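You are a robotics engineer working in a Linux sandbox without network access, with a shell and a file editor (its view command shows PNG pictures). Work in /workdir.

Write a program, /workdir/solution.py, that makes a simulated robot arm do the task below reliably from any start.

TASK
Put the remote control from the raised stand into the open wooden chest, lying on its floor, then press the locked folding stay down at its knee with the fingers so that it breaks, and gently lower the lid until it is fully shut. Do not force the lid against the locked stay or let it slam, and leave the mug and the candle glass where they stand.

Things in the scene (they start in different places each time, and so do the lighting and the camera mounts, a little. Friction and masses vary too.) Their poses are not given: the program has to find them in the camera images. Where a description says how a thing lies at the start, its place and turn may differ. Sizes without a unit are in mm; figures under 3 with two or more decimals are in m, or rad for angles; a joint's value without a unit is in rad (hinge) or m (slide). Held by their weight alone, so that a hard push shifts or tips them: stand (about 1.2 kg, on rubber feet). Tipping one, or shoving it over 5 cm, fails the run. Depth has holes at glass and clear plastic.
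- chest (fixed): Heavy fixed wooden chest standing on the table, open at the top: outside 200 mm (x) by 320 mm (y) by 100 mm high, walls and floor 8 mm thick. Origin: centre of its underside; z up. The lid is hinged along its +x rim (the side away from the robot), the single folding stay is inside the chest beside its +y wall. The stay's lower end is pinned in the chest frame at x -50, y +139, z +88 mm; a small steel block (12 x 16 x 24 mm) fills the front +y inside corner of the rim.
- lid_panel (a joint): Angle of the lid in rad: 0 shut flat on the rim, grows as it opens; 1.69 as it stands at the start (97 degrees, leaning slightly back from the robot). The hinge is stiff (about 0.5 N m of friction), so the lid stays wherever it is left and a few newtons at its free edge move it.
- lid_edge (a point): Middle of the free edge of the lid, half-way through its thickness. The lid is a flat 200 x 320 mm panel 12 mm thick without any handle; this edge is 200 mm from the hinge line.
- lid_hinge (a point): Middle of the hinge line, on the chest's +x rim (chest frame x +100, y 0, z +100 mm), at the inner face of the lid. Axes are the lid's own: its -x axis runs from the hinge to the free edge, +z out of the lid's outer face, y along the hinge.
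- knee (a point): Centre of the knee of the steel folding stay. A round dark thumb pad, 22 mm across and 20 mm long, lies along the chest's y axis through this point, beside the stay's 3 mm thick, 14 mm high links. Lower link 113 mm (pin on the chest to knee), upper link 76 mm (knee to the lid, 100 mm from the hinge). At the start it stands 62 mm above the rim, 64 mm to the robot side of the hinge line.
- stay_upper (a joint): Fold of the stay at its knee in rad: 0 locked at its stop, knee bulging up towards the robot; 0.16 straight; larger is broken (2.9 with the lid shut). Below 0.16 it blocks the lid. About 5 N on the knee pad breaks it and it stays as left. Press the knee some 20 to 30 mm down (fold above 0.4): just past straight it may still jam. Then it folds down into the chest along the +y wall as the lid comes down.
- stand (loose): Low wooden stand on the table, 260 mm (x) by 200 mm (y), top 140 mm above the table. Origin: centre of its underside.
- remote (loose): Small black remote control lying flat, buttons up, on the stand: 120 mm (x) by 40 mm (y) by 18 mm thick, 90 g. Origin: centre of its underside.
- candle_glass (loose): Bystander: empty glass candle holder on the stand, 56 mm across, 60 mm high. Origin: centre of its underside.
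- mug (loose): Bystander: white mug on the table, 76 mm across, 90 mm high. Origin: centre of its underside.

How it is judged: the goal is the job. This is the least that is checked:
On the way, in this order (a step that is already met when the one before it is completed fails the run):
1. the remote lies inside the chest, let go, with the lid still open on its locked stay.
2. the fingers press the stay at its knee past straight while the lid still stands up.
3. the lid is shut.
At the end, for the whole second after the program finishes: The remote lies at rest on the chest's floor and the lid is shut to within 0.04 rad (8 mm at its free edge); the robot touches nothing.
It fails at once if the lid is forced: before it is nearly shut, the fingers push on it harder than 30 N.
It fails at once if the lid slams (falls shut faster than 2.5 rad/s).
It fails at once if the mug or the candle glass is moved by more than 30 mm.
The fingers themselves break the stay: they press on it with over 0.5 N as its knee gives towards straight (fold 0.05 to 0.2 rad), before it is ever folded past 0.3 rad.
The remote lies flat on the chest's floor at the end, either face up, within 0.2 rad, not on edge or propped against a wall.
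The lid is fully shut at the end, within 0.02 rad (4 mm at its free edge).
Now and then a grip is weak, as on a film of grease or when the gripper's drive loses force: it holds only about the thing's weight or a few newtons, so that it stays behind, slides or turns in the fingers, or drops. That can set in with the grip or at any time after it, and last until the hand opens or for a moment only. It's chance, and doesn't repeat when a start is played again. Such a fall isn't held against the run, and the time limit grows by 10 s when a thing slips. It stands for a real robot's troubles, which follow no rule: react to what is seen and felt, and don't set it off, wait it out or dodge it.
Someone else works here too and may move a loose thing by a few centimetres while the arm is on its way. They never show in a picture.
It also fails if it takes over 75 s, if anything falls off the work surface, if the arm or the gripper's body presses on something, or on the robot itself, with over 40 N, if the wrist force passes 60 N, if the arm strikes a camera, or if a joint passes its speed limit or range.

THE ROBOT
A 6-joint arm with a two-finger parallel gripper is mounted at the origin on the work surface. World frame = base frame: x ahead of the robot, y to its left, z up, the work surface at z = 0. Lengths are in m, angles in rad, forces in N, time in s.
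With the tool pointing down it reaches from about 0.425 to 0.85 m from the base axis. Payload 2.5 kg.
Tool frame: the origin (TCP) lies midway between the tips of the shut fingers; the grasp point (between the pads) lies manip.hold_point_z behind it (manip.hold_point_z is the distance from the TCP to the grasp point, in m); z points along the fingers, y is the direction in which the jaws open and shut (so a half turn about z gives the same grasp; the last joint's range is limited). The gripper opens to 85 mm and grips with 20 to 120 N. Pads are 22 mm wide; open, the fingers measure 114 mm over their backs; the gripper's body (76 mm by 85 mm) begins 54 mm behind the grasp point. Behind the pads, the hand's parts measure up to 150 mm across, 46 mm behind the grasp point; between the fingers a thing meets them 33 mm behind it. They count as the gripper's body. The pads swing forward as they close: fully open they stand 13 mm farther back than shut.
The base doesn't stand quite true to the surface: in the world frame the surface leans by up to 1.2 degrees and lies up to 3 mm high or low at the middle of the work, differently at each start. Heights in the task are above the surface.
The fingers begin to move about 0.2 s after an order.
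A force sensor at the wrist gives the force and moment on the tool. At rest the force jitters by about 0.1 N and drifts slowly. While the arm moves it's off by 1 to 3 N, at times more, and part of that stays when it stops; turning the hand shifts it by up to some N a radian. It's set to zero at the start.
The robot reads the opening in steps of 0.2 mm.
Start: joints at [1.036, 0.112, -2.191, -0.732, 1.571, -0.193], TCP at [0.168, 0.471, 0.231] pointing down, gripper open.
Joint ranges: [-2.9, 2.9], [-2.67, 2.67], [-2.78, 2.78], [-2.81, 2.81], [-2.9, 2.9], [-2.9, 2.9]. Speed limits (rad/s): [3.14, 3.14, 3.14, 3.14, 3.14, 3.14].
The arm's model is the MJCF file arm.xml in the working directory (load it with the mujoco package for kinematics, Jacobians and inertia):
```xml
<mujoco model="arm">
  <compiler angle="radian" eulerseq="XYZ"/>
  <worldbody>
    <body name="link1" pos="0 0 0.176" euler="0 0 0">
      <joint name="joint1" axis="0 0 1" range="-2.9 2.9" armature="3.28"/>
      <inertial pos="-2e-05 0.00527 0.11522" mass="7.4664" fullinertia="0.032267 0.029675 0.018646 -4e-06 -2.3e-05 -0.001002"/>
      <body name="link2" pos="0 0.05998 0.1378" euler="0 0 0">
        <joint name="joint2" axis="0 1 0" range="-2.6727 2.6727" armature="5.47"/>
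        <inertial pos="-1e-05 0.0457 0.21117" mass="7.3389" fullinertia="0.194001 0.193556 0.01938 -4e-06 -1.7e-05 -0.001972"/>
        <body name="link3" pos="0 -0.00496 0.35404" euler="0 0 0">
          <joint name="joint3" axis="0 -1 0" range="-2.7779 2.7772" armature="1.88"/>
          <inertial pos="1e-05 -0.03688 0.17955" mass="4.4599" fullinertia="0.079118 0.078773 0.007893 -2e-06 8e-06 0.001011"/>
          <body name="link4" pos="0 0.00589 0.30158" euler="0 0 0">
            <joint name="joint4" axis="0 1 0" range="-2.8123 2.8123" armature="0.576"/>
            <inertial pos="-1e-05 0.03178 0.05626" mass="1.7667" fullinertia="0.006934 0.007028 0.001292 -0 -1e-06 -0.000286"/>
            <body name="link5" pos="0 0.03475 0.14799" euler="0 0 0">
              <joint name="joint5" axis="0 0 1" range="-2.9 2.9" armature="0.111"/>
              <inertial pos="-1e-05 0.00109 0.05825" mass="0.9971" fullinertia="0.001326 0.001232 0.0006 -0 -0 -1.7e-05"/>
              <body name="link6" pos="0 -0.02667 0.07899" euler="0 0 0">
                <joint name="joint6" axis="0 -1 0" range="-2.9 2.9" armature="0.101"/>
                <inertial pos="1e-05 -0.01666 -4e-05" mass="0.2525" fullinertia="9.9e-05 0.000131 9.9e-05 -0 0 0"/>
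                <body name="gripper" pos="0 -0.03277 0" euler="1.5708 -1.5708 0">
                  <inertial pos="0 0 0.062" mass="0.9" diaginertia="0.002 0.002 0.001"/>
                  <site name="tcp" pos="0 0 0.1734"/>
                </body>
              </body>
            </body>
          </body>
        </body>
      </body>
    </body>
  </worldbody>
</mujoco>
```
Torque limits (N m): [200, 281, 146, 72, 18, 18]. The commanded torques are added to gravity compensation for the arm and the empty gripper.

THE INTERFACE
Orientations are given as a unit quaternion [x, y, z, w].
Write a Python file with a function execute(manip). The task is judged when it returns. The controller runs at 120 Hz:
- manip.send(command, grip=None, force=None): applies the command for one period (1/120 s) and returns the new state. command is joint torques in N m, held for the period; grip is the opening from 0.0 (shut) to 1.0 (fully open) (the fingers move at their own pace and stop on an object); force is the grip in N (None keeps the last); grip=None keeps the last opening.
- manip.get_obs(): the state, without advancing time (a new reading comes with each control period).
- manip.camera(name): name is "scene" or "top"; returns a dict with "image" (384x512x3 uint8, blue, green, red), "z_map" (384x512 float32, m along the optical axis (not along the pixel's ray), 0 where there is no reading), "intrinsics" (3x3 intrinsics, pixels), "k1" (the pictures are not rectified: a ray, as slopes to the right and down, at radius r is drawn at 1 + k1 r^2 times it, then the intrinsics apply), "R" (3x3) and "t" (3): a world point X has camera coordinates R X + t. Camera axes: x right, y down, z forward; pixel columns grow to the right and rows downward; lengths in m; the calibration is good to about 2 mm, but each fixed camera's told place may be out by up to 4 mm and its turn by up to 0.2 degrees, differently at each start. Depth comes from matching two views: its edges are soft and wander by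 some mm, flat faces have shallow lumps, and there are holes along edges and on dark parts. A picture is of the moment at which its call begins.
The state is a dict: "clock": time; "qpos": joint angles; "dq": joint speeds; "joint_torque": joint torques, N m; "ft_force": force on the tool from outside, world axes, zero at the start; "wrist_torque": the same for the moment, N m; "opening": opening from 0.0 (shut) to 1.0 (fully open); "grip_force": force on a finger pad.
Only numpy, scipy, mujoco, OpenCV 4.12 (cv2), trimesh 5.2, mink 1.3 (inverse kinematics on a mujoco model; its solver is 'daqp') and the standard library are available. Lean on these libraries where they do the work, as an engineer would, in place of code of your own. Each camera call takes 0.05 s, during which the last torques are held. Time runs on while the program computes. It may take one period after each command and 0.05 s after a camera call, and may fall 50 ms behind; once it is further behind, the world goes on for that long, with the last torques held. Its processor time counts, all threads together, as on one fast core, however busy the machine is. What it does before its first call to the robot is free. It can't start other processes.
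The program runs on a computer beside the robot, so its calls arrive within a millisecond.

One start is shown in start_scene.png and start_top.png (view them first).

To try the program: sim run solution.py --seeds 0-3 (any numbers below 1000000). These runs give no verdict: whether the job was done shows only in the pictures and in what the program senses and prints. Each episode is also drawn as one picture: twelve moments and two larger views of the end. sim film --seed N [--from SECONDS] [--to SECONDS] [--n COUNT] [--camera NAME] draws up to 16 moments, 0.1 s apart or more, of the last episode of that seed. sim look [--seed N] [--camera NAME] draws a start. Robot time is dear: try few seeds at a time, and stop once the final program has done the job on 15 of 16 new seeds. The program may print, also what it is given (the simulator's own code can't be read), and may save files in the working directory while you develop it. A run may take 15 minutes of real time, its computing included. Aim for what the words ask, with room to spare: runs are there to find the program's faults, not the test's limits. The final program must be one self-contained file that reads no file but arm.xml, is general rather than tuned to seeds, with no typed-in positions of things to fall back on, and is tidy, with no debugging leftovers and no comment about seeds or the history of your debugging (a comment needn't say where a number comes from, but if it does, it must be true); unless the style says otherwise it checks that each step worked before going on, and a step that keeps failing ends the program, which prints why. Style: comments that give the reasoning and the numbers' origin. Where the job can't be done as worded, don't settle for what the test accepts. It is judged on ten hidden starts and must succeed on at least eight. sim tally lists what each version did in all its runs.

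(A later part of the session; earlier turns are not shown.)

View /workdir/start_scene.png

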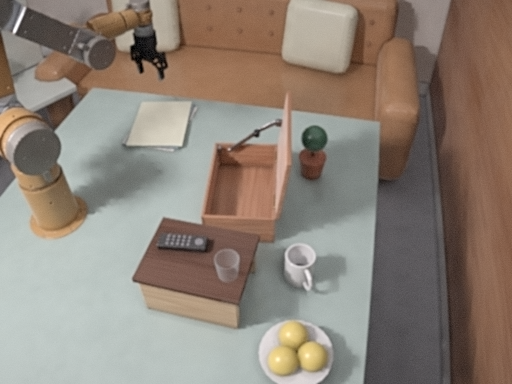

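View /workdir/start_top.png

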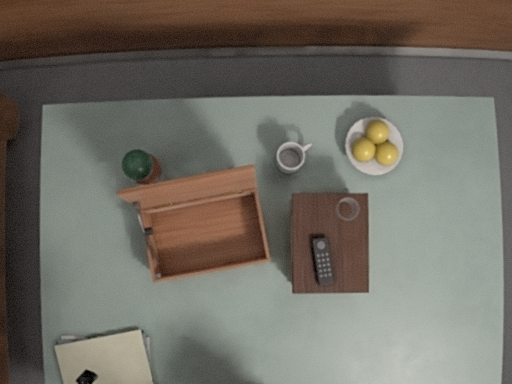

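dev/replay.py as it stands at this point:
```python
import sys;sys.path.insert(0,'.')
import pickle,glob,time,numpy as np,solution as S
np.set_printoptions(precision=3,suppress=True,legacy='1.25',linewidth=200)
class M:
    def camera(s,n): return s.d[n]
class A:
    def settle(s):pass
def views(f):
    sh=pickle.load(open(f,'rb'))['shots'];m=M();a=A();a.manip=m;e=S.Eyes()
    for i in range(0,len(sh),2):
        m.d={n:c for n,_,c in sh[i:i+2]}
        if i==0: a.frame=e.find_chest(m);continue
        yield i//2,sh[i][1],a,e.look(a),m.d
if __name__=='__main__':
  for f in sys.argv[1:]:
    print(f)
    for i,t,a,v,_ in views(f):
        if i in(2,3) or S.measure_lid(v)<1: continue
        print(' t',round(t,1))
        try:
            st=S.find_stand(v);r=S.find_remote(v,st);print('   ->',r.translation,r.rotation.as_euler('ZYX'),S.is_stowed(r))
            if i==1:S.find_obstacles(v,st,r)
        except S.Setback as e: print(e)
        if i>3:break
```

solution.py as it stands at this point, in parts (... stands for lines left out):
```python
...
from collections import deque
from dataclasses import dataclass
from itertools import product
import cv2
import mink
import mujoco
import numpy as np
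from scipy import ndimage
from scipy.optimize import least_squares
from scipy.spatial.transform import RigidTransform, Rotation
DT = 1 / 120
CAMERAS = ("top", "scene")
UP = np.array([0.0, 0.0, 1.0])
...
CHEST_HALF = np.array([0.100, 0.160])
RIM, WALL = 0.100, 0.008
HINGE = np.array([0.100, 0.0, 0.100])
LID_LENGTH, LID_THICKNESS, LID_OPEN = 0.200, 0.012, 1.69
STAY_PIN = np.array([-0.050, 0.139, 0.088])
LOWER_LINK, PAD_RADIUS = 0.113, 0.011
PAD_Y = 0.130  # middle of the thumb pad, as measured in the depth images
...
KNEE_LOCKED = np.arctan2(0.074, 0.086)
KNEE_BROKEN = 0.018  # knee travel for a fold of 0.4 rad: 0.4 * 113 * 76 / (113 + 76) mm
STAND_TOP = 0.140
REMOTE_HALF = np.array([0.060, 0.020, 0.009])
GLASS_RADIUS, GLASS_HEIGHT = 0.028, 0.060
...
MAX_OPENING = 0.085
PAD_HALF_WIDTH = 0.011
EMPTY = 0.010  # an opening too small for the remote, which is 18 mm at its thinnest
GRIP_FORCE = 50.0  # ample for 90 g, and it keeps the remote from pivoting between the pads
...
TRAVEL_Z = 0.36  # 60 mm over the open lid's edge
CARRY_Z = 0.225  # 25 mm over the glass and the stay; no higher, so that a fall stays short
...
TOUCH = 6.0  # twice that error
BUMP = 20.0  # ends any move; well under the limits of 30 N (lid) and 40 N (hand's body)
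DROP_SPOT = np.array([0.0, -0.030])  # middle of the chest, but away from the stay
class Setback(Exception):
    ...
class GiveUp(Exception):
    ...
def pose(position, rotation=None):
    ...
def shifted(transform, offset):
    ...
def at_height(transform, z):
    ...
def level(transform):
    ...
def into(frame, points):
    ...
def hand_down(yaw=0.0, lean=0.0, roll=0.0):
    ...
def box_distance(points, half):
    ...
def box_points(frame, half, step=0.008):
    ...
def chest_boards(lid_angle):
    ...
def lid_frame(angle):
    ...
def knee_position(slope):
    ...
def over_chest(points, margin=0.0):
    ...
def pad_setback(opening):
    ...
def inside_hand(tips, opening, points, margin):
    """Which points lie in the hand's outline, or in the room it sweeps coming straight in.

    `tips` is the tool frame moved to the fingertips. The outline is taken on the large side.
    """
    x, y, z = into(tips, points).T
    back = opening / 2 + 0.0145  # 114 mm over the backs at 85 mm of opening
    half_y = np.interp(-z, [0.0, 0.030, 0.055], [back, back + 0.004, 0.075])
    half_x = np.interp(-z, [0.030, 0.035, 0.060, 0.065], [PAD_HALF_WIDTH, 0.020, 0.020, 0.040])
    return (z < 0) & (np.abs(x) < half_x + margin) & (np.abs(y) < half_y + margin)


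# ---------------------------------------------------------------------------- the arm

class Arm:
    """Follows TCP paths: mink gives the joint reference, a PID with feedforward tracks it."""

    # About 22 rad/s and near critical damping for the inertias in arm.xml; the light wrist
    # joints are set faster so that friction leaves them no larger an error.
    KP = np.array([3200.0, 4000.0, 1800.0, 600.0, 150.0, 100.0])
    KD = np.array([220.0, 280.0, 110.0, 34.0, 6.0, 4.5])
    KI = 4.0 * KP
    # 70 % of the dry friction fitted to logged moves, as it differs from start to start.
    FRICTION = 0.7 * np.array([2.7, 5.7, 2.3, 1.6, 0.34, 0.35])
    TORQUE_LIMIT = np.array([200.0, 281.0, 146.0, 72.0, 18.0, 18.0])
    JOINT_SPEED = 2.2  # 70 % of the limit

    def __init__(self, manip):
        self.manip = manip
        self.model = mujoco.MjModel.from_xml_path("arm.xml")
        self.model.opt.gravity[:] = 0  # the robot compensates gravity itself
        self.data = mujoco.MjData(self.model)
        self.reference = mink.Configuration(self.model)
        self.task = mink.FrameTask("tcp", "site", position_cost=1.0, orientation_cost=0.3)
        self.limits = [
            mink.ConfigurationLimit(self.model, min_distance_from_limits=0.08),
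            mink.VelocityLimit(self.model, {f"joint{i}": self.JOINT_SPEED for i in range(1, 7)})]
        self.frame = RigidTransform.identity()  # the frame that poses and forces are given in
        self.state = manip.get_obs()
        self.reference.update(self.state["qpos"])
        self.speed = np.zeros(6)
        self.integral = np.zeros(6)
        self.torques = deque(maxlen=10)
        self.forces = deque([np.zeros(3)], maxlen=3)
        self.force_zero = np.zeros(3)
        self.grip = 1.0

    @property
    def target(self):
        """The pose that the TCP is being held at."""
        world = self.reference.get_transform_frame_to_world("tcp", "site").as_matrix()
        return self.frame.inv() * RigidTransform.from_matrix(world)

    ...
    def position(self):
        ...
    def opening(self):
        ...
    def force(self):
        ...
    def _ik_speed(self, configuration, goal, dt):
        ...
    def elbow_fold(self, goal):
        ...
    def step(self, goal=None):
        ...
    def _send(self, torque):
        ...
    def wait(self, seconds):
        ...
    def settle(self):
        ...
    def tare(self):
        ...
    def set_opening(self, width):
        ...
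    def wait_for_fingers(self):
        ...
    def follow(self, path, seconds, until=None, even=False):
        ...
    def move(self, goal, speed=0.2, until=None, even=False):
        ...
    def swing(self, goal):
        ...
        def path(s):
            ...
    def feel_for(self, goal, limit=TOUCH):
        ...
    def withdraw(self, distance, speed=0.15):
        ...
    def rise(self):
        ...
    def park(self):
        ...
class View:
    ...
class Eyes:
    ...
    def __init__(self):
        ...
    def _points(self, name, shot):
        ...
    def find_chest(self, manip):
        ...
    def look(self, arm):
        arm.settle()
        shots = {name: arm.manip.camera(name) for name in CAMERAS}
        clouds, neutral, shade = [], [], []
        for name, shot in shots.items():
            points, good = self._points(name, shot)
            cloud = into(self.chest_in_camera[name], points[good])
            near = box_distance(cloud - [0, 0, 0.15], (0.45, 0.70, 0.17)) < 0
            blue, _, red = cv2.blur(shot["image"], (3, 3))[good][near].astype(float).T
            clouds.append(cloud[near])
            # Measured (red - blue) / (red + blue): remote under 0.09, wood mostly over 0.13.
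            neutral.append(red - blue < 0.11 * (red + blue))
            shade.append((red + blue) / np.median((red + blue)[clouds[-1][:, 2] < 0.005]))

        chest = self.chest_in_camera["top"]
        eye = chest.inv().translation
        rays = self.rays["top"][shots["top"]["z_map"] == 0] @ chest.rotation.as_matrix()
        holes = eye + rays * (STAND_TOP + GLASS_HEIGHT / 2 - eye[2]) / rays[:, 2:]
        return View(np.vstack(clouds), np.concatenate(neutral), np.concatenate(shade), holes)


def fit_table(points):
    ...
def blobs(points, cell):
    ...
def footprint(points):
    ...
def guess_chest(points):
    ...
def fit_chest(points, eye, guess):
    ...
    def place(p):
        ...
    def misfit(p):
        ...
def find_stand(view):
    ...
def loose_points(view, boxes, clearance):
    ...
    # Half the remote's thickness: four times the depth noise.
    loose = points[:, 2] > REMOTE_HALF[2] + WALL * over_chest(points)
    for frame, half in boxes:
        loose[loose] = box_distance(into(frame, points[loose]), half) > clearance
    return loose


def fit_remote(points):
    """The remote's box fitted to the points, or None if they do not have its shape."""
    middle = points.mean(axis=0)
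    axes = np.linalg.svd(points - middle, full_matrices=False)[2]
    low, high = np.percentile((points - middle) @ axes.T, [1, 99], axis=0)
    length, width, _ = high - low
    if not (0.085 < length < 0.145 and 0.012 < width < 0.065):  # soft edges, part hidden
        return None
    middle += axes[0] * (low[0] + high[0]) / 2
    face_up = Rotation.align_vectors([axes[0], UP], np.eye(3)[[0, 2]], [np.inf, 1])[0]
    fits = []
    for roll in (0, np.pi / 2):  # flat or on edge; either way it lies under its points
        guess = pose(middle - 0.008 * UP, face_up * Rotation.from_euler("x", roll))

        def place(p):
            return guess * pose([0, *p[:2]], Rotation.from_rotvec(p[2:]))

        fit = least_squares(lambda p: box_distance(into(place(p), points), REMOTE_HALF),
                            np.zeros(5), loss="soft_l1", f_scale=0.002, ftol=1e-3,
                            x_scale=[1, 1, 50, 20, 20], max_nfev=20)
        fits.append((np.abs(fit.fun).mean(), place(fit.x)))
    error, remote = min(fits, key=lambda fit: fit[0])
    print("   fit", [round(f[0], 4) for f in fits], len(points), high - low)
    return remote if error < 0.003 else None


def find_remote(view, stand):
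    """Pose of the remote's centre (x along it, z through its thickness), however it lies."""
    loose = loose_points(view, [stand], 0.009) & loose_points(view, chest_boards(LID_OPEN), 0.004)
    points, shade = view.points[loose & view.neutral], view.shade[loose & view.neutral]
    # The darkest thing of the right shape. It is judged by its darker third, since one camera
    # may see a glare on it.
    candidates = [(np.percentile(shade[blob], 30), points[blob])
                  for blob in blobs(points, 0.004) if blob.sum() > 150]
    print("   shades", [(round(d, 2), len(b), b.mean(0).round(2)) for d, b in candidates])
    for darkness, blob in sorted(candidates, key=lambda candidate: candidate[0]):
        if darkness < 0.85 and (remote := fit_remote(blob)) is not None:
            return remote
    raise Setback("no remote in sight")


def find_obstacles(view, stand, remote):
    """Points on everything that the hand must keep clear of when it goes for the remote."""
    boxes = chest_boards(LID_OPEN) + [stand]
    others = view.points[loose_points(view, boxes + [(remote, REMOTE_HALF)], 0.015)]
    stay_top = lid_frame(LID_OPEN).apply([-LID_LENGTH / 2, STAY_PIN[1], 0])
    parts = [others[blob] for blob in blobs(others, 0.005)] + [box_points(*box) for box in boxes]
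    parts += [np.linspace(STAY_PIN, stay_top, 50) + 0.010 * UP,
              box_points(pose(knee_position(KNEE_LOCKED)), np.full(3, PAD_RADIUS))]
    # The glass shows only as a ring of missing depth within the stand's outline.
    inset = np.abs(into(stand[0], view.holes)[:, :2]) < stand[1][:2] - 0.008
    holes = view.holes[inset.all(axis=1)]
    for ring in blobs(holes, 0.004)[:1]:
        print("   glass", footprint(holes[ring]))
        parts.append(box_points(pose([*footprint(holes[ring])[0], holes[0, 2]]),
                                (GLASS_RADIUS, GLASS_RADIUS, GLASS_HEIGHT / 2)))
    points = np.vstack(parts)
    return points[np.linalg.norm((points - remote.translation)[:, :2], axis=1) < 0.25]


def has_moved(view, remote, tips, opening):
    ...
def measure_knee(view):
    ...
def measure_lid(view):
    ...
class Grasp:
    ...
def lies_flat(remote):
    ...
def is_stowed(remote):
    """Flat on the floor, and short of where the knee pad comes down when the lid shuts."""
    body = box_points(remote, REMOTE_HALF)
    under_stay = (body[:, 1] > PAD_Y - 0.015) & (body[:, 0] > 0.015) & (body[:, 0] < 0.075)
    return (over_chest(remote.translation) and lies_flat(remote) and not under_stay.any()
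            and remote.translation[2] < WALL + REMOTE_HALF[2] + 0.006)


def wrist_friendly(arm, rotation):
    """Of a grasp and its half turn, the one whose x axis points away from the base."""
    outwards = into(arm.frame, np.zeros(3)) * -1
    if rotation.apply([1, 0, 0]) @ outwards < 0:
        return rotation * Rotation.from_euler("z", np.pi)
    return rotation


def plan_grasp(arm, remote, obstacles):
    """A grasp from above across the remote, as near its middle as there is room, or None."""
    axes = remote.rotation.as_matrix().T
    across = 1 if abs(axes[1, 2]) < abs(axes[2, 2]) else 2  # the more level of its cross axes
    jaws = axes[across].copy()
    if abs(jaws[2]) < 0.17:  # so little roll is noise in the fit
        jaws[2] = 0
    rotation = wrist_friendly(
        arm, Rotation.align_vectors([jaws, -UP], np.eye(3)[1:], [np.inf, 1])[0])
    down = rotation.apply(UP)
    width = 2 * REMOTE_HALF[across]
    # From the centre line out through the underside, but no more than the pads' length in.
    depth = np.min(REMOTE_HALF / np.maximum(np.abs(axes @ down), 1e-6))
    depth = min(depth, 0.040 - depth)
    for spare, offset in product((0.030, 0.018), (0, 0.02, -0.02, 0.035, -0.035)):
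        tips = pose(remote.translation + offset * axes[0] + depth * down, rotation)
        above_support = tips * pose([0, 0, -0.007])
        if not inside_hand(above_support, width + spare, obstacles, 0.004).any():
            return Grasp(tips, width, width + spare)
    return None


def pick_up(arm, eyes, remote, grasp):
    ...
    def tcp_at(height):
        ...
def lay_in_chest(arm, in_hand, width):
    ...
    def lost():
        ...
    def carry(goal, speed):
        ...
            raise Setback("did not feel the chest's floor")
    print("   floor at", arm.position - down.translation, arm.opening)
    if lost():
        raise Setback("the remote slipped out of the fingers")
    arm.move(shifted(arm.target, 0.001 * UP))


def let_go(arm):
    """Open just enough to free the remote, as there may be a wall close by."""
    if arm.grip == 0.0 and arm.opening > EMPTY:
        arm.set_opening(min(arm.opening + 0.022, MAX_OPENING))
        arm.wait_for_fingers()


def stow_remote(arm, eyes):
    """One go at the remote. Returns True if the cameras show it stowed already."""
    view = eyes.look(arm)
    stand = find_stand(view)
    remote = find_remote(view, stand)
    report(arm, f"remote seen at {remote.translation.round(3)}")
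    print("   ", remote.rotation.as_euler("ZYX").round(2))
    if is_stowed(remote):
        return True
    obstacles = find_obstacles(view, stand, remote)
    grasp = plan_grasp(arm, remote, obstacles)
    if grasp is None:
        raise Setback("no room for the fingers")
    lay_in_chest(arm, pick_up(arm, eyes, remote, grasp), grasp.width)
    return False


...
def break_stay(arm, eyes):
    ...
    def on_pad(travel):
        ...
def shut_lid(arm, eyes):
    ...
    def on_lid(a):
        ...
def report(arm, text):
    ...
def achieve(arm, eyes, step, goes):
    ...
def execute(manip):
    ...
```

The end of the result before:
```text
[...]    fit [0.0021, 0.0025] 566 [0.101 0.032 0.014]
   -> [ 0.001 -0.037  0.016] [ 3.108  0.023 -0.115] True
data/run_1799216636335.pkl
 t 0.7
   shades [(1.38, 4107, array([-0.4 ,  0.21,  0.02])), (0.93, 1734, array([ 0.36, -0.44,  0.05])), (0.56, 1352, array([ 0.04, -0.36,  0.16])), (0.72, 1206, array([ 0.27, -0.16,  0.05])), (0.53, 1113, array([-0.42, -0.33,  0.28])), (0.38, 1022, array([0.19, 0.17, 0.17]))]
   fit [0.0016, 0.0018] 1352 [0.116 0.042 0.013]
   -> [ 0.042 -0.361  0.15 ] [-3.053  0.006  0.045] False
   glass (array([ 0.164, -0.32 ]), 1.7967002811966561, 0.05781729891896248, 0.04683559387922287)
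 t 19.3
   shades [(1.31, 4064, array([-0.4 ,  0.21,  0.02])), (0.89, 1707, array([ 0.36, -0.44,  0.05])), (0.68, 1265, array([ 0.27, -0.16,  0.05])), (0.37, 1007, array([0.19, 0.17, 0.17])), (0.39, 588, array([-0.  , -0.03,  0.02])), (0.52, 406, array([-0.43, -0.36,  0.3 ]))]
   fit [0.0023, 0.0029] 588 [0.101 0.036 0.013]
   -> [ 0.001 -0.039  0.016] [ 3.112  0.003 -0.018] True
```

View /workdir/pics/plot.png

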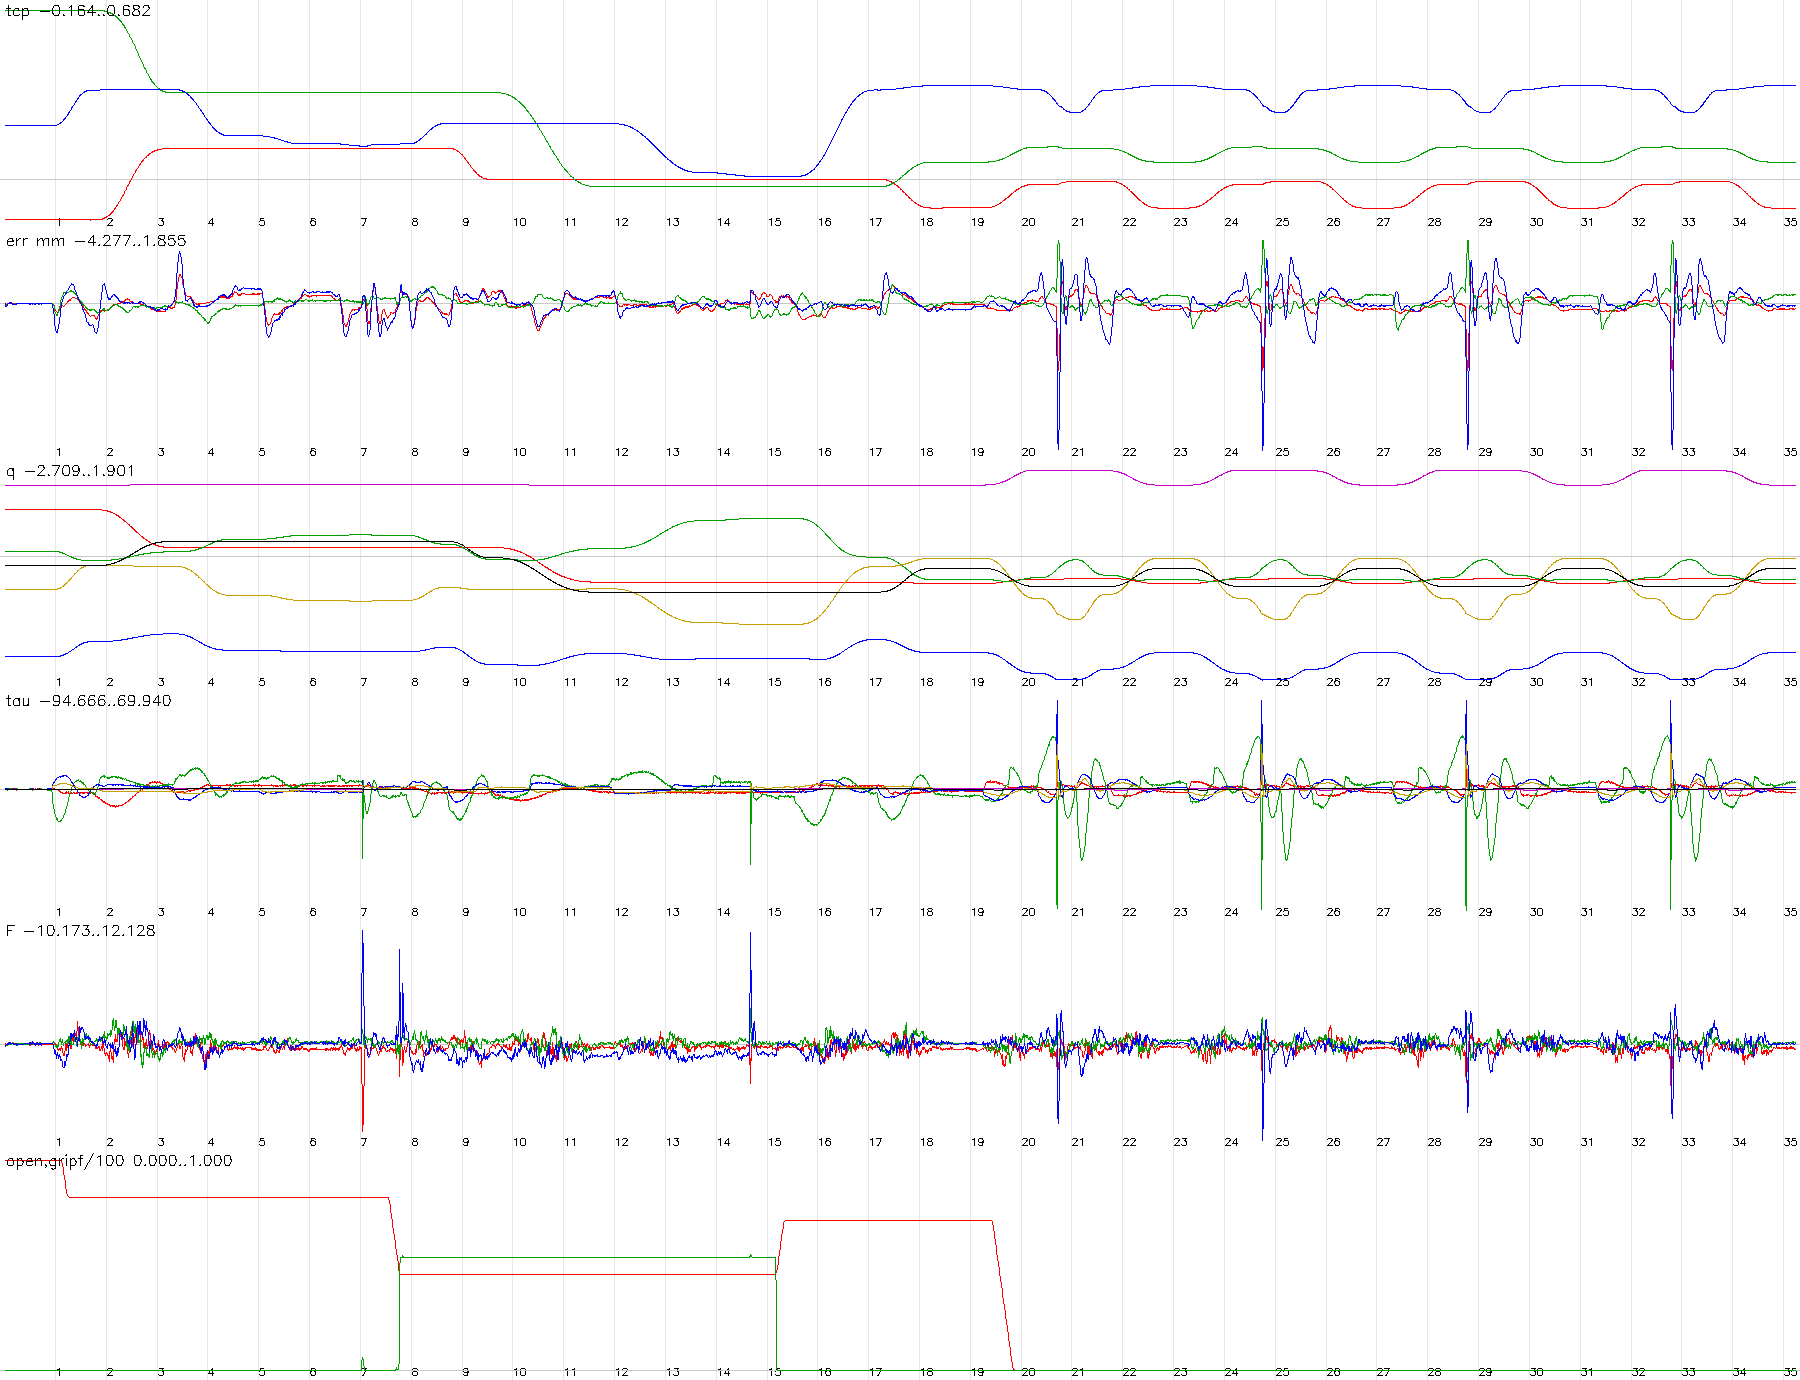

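```bash
cd /workdir; python - <<'E'
s=open('solution.py').read()
def rep(a,b):
    global s
    assert s.count(a)==1,(s.count(a),a)
    s=s.replace(a,b)
rep("""            near = box_distance(cloud - [0, 0, 0.15], (0.45, 0.70, 0.17)) < 0
""","""            # Wide enough not to cut a bystander down to the remote's size; not the arm's base.
            near = ((box_distance(cloud - [0, 0, 0.15], (0.45, 0.70, 0.17)) < 0)
                    & (np.hypot(*(cloud - arm.base)[:, :2].T) > 0.25))
""")
rep('''    @property
    def target(self):''','''    @property
    def base(self):
        return self.frame.inv().translation

    @property
    def target(self):''')
rep("""    outwards = into(arm.frame, np.zeros(3)) * -1
    if rotation.apply([1, 0, 0]) @ outwards < 0:""","""    if rotation.apply([1, 0, 0]) @ (spot - arm.base) < 0:""")
rep("def wrist_friendly(arm, rotation):","def wrist_friendly(arm, spot, rotation):")
rep('''"""Of a grasp and its half turn, the one whose x axis points away from the base."""''','''"""Of a hand's turn and its equal half turn, the one nearer the middle of joint 6's range."""''')
rep("""    rotation = wrist_friendly(
        arm, Rotation.align_vectors([jaws, -UP], np.eye(3)[1:], [np.inf, 1])[0])""","""    rotation = Rotation.align_vectors([jaws, -UP], np.eye(3)[1:], [np.inf, 1])[0]
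    rotation = wrist_friendly(arm, remote.translation, rotation)""")
rep("def fit_remote(points):","def fit_remote(points, stand):")
rep("""        fits.append((np.abs(fit.fun).mean(), place(fit.x)))
    error, remote = min(fits, key=lambda fit: fit[0])
    print("   fit", [round(f[0], 4) for f in fits], len(points), high - low)
""","""        # Seen from above the two fit almost equally, but only one rests on what is under it.
        body = box_points(place(fit.x), REMOTE_HALF)
        gap = min(np.min(body[:, 2] - WALL * over_chest(body)),
                  np.min(box_distance(into(stand[0], body), stand[1])))
        error = np.abs(fit.fun).mean()
        fits.append((error + 0.1 * abs(gap), error, place(fit.x)))
    _, error, remote = min(fits, key=lambda fit: fit[0])
    print("   fit", [(round(f[0], 4), round(f[1], 4)) for f in fits], len(points), high - low)
""")
rep("return remote if error < 0.003 else None","return remote if error < 0.0035 else None  # true fits leave about 2 mm")
rep("fit_remote(blob))","fit_remote(blob, stand))")
rep("""    loose = loose_points(view, [stand], 0.009) & loose_points(view, chest_boards(LID_OPEN), 0.004)
    points, shade = view.points[loose & view.neutral], view.shade[loose & view.neutral]
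""","""    # Close to the chest's walls depth is smeared, so there colour has to tell it from the wood.
    boards = chest_boards(LID_OPEN)
    loose = loose_points(view, [stand], 0.009) & (
        loose_points(view, boards, 0.025) | loose_points(view, boards, 0.004) & view.neutral)
    points, shade = view.points[loose], view.shade[loose]
""")
rep("""    print("   shades", [(round(d, 2), len(b), b.mean(0).round(2)) for d, b in candidates])
""","")
rep("""        print("   glass", footprint(holes[ring]))
""","")
rep("if darkness < 0.85 and","if darkness < 0.8 and")
rep("""may see a glare on it.""","""may see a glare on it; measured that way it has 0.4 to 0.6 of the table's brightness.""")
rep('''def let_go(arm):''','''def plan_drag(arm, remote, obstacles):
    """Where to put a fingertip on the remote, and the shortest drag that frees it, or None."""
    body = box_points(remote, REMOTE_HALF)
    along = remote.rotation.apply([1, 0, 0])
    hands = [wrist_friendly(arm, remote.translation, hand_down(yaw, lean))
             for lean in (0, 0.3, -0.3) for yaw in np.arange(4) * np.pi / 4]
    for distance, heading in product((0.04, 0.07, 0.10), np.arange(8) * np.pi / 4):
        shift = distance * np.array([np.cos(heading), np.sin(heading), 0])
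        way = [shifted(remote, shift * s) for s in (0.25, 0.5, 0.75, 1.0)]
        if any(np.any(box_distance(into(on_way, obstacles), REMOTE_HALF) < -0.005)
               for on_way in way):
            continue
        if not is_stowed(way[-1]) and plan_grasp(arm, way[-1], obstacles) is None:
            continue
        for offset, rotation in product((0, 0.03, -0.03), hands):
            spot = remote.translation + offset * along
            spot[2] = body[np.linalg.norm((body - spot)[:, :2], axis=1) < 0.012, 2].max()
            if not any(inside_hand(pose(spot + shift * s, rotation), 0.0, obstacles, 0.003).any()
                       for s in (0.0, 0.5, 1.0)):
                return pose(spot, rotation), shift
    return None


def drag(arm, tips, shift):
    """Slide the remote under the shut fingertips, whose rubber grips it better than wood does."""
    above = tips * pose([0, 0, -0.12])
    arm.set_opening(0.0)
    arm.rise()
    arm.swing(at_height(above, TRAVEL_Z))
    arm.move(above)
    arm.move(tips * pose([0, 0, -0.015]), 0.12)
    if not arm.feel_for(tips * pose([0, 0, 0.015])):
        raise Setback("did not feel the remote")
    contact = arm.target
    sink, seconds = 0.0, np.linalg.norm(shift) / 0.04
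    for s in np.linspace(0, 1, round(seconds / DT)):
        # Hold the pressure by giving way at 2 mm/s per N of error, as the remote may tip over.
        sink = min(sink + 0.002 * (TOUCH - arm.force[2]) * DT, 0.015)
        arm.step(shifted(contact, s * shift - sink * UP))
        if np.linalg.norm(arm.force) > BUMP:
            break
    arm.withdraw(0.12)


def let_go(arm):''')
rep("""    grasp = plan_grasp(arm, remote, obstacles)
    if grasp is None:
        raise Setback("no room for the fingers")
    lay_in_chest(arm, pick_up(arm, eyes, remote, grasp), grasp.width)
""","""    if (grasp := plan_grasp(arm, remote, obstacles)) is not None:
        lay_in_chest(arm, pick_up(arm, eyes, remote, grasp), grasp.width)
    elif (way_out := plan_drag(arm, remote, obstacles)) is not None:
        report(arm, "no room for the jaws, dragging it clear")
        drag(arm, *way_out)
    else:
        raise Setback("the remote lies where the fingers cannot get at it")
""")
open('solution.py','w').write(s)
E
sed -i 's/^class A:/class A:\n    base=property(lambda s:s.frame.inv().translation)/' dev/replay.py dev/off.py
OMP_NUM_THREADS=1 python dev/replay.py data/run_*
cat > dev/drop.py <<'E'

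# development only: open the jaws once when the carried remote passes a given |y|
_st={'n':0}
def HOOK(arm):
    if _st['n']==0 and arm.state['grip_force']>20 and arm.position[2]>0.2 and abs(arm.position[1])<DROP_Y:
        _st['n']=1; arm.grip=0.6; print('DROP',arm.state['clock'],arm.position)
    elif 0<_st['n']<25:
        _st['n']+=1
        if _st['n']==25: arm.grip=0.0
E
cat solution.py dev/tail.py dev/drop.py > dev/t1.py; echo "DROP_Y=0.28" >> dev/t1.py;  sim run dev/t1.py --seeds 1
```

```text
data/run_1799216357078.pkl
 t 0.7
   fit [(0.0018, 0.0017), (0.0018, 0.0017)] 1576 [0.119 0.047 0.014]
   -> [ 0.055 -0.299  0.15 ] [-2.515  0.003  0.006] False
 t 19.7
   fit [(0.0023, 0.0021), (0.0023, 0.0021)] 891 [0.116 0.045 0.014]
   -> [-0.001 -0.029  0.016] [ 3.102  0.015 -3.118] True
data/run_1799216581942.pkl
 t 0.7
   fit [(0.002, 0.0019), (0.002, 0.0019)] 1148 [0.123 0.046 0.014]
   -> [0.124 0.349 0.149] [2.821 0.001 0.044] False
 t 18.7
   fit [(0.0021, 0.0019), (0.0021, 0.0019)] 1215 [0.119 0.043 0.014]
   -> [-0.001 -0.026  0.016] [ 3.109  0.015 -0.009] True
data/run_1799216601468.pkl
 t 0.8
   fit [(0.002, 0.0019), (0.0021, 0.0019)] 1138 [0.119 0.045 0.014]
   -> [-0.028  0.326  0.148] [ 2.865 -0.002 -0.041] False
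 t 18.9
   fit [(0.0023, 0.0021), (0.0025, 0.0023)] 1185 [0.117 0.041 0.015]
   -> [-0.001 -0.03   0.017] [-3.127 -0.013  0.085] True
data/run_1799216606010.pkl
 t 0.7
   fit [(0.0019, 0.0018), (0.0019, 0.0018)] 1428 [0.119 0.044 0.014]
   -> [ 0.088 -0.298  0.149] [-3.12  -0.001 -3.105] False
 t 19.2
   fit [(0.0025, 0.0022), (0.0026, 0.0022)] 866 [0.117 0.046 0.014]
   -> [ 0.001 -0.028  0.016] [-3.11   0.02   0.022] True
data/run_1799216636335.pkl
 t 0.7
   fit [(0.0018, 0.0017), (0.0017, 0.0017)] 1478 [0.118 0.045 0.014]
   -> [ 0.042 -0.363  0.15 ] [-3.056  0.006  3.136] False
 t 19.3
   fit [(0.0025, 0.0023), (0.0025, 0.0023)] 897 [0.113 0.045 0.014]
   -> [ 0.001 -0.033  0.016] [-3.096  0.003  0.032] True
seed 1: ran (43.13 s, 1.01 s of it while the program computed)
  peaks (forces smoothed over 0.04 s; joint_speed as a share of its limit): {'wrist_N': 7.7, 'joint_speed': 0.71}
  printed:
      0.3 s  chest seen at [ 0.471 -0.162  0.001]
       fit [(np.float64(0.002), np.float64(0.0019)), (np.float64(0.002), np.float64(0.002))] 1180 [0.12130211 0.04889126 0.01399648]
      0.7 s  remote seen at [0.122 0.349 0.149]
        [ 2.81 -0.01  0.02]
       moved? 402 9
       moved? 279 2
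       support at [ 8.30343419e-05 -3.84540422e-05  2.21320275e-03]
       width 0.038562529274004685 53.72047662734985
    DROP 10.2667 [-2.71136278e-05  2.79213613e-01  2.24936340e-01]
     11.0 s  the remote slipped out of the fingers
       fit [(np.float64(0.0028), np.float64(0.0022)), (np.float64(0.0028), np.float64(0.0023))] 601 [0.11968734 0.04223524 0.01842465]
     13.1 s  remote seen at [0.007 0.267 0.01 ]
        [ 2.01  0.08 -0.08]
     13.1 s  no room for the jaws, dragging it clear
     15.8 s  cannot reach [-0.028  0.267  0.135]
       fit [(np.float64(0.0031), np.float64(0.0022)), (np.float64(0.003), np.float64(0.0023))] 592 [0.11906835 0.04239048 0.01880726]
     18.5 s  remote seen at [0.006 0.267 0.009]
        [2.   0.06 3.03]
     18.5 s  no room for the jaws, dragging it clear
     21.3 s  cannot reach [-0.03   0.267  0.134]
       fit [(np.float64(0.0121), np.float64(0.0033)), (np.float64(0.01), np.float64(0.0024))] 154 [0.10991483 0.03370131 0.02154457]
     24.0 s  remote seen at [0.039 0.139 0.143]
        [3.02 0.82 0.96]
     24.0 s  no room for the jaws, dragging it clear
     28.3 s  did not feel the remote
       fit [(np.float64(0.003), np.float64(0.0024)), (np.float64(0.003), np.float64(0.0024))] 662 [0.12059857 0.04759197 0.01705092]
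     30.6 s  remote seen at [0.006 0.267 0.01 ]
        [1.95 0.05 3.  ]
     30.6 s  no room for the jaws, dragging it clear
     33.4 s  cannot reach [-0.03   0.267  0.135]
       fit [(np.float64(0.0028), np.float64(0.0022)), (np.float64(0.0028), np.float64(0.0022))] 615 [0.11892746 0.04385504 0.01634643]
     36.1 s  remote seen at [0.007 0.268 0.009]
        [2.   0.03 3.12]
     36.1 s  no room for the jaws, dragging it clear
     39.0 s  cannot reach [-0.041  0.295  0.132]
     41.6 s  giving up: stow_remote keeps failing: cannot reach [-0.041  0.295  0.132]
    data/run_1799216965896.pkl
seed 1 drawn, picture: /workdir/pics/film_14_1.png
1 run
```

View /workdir/pics/film_14_1.png

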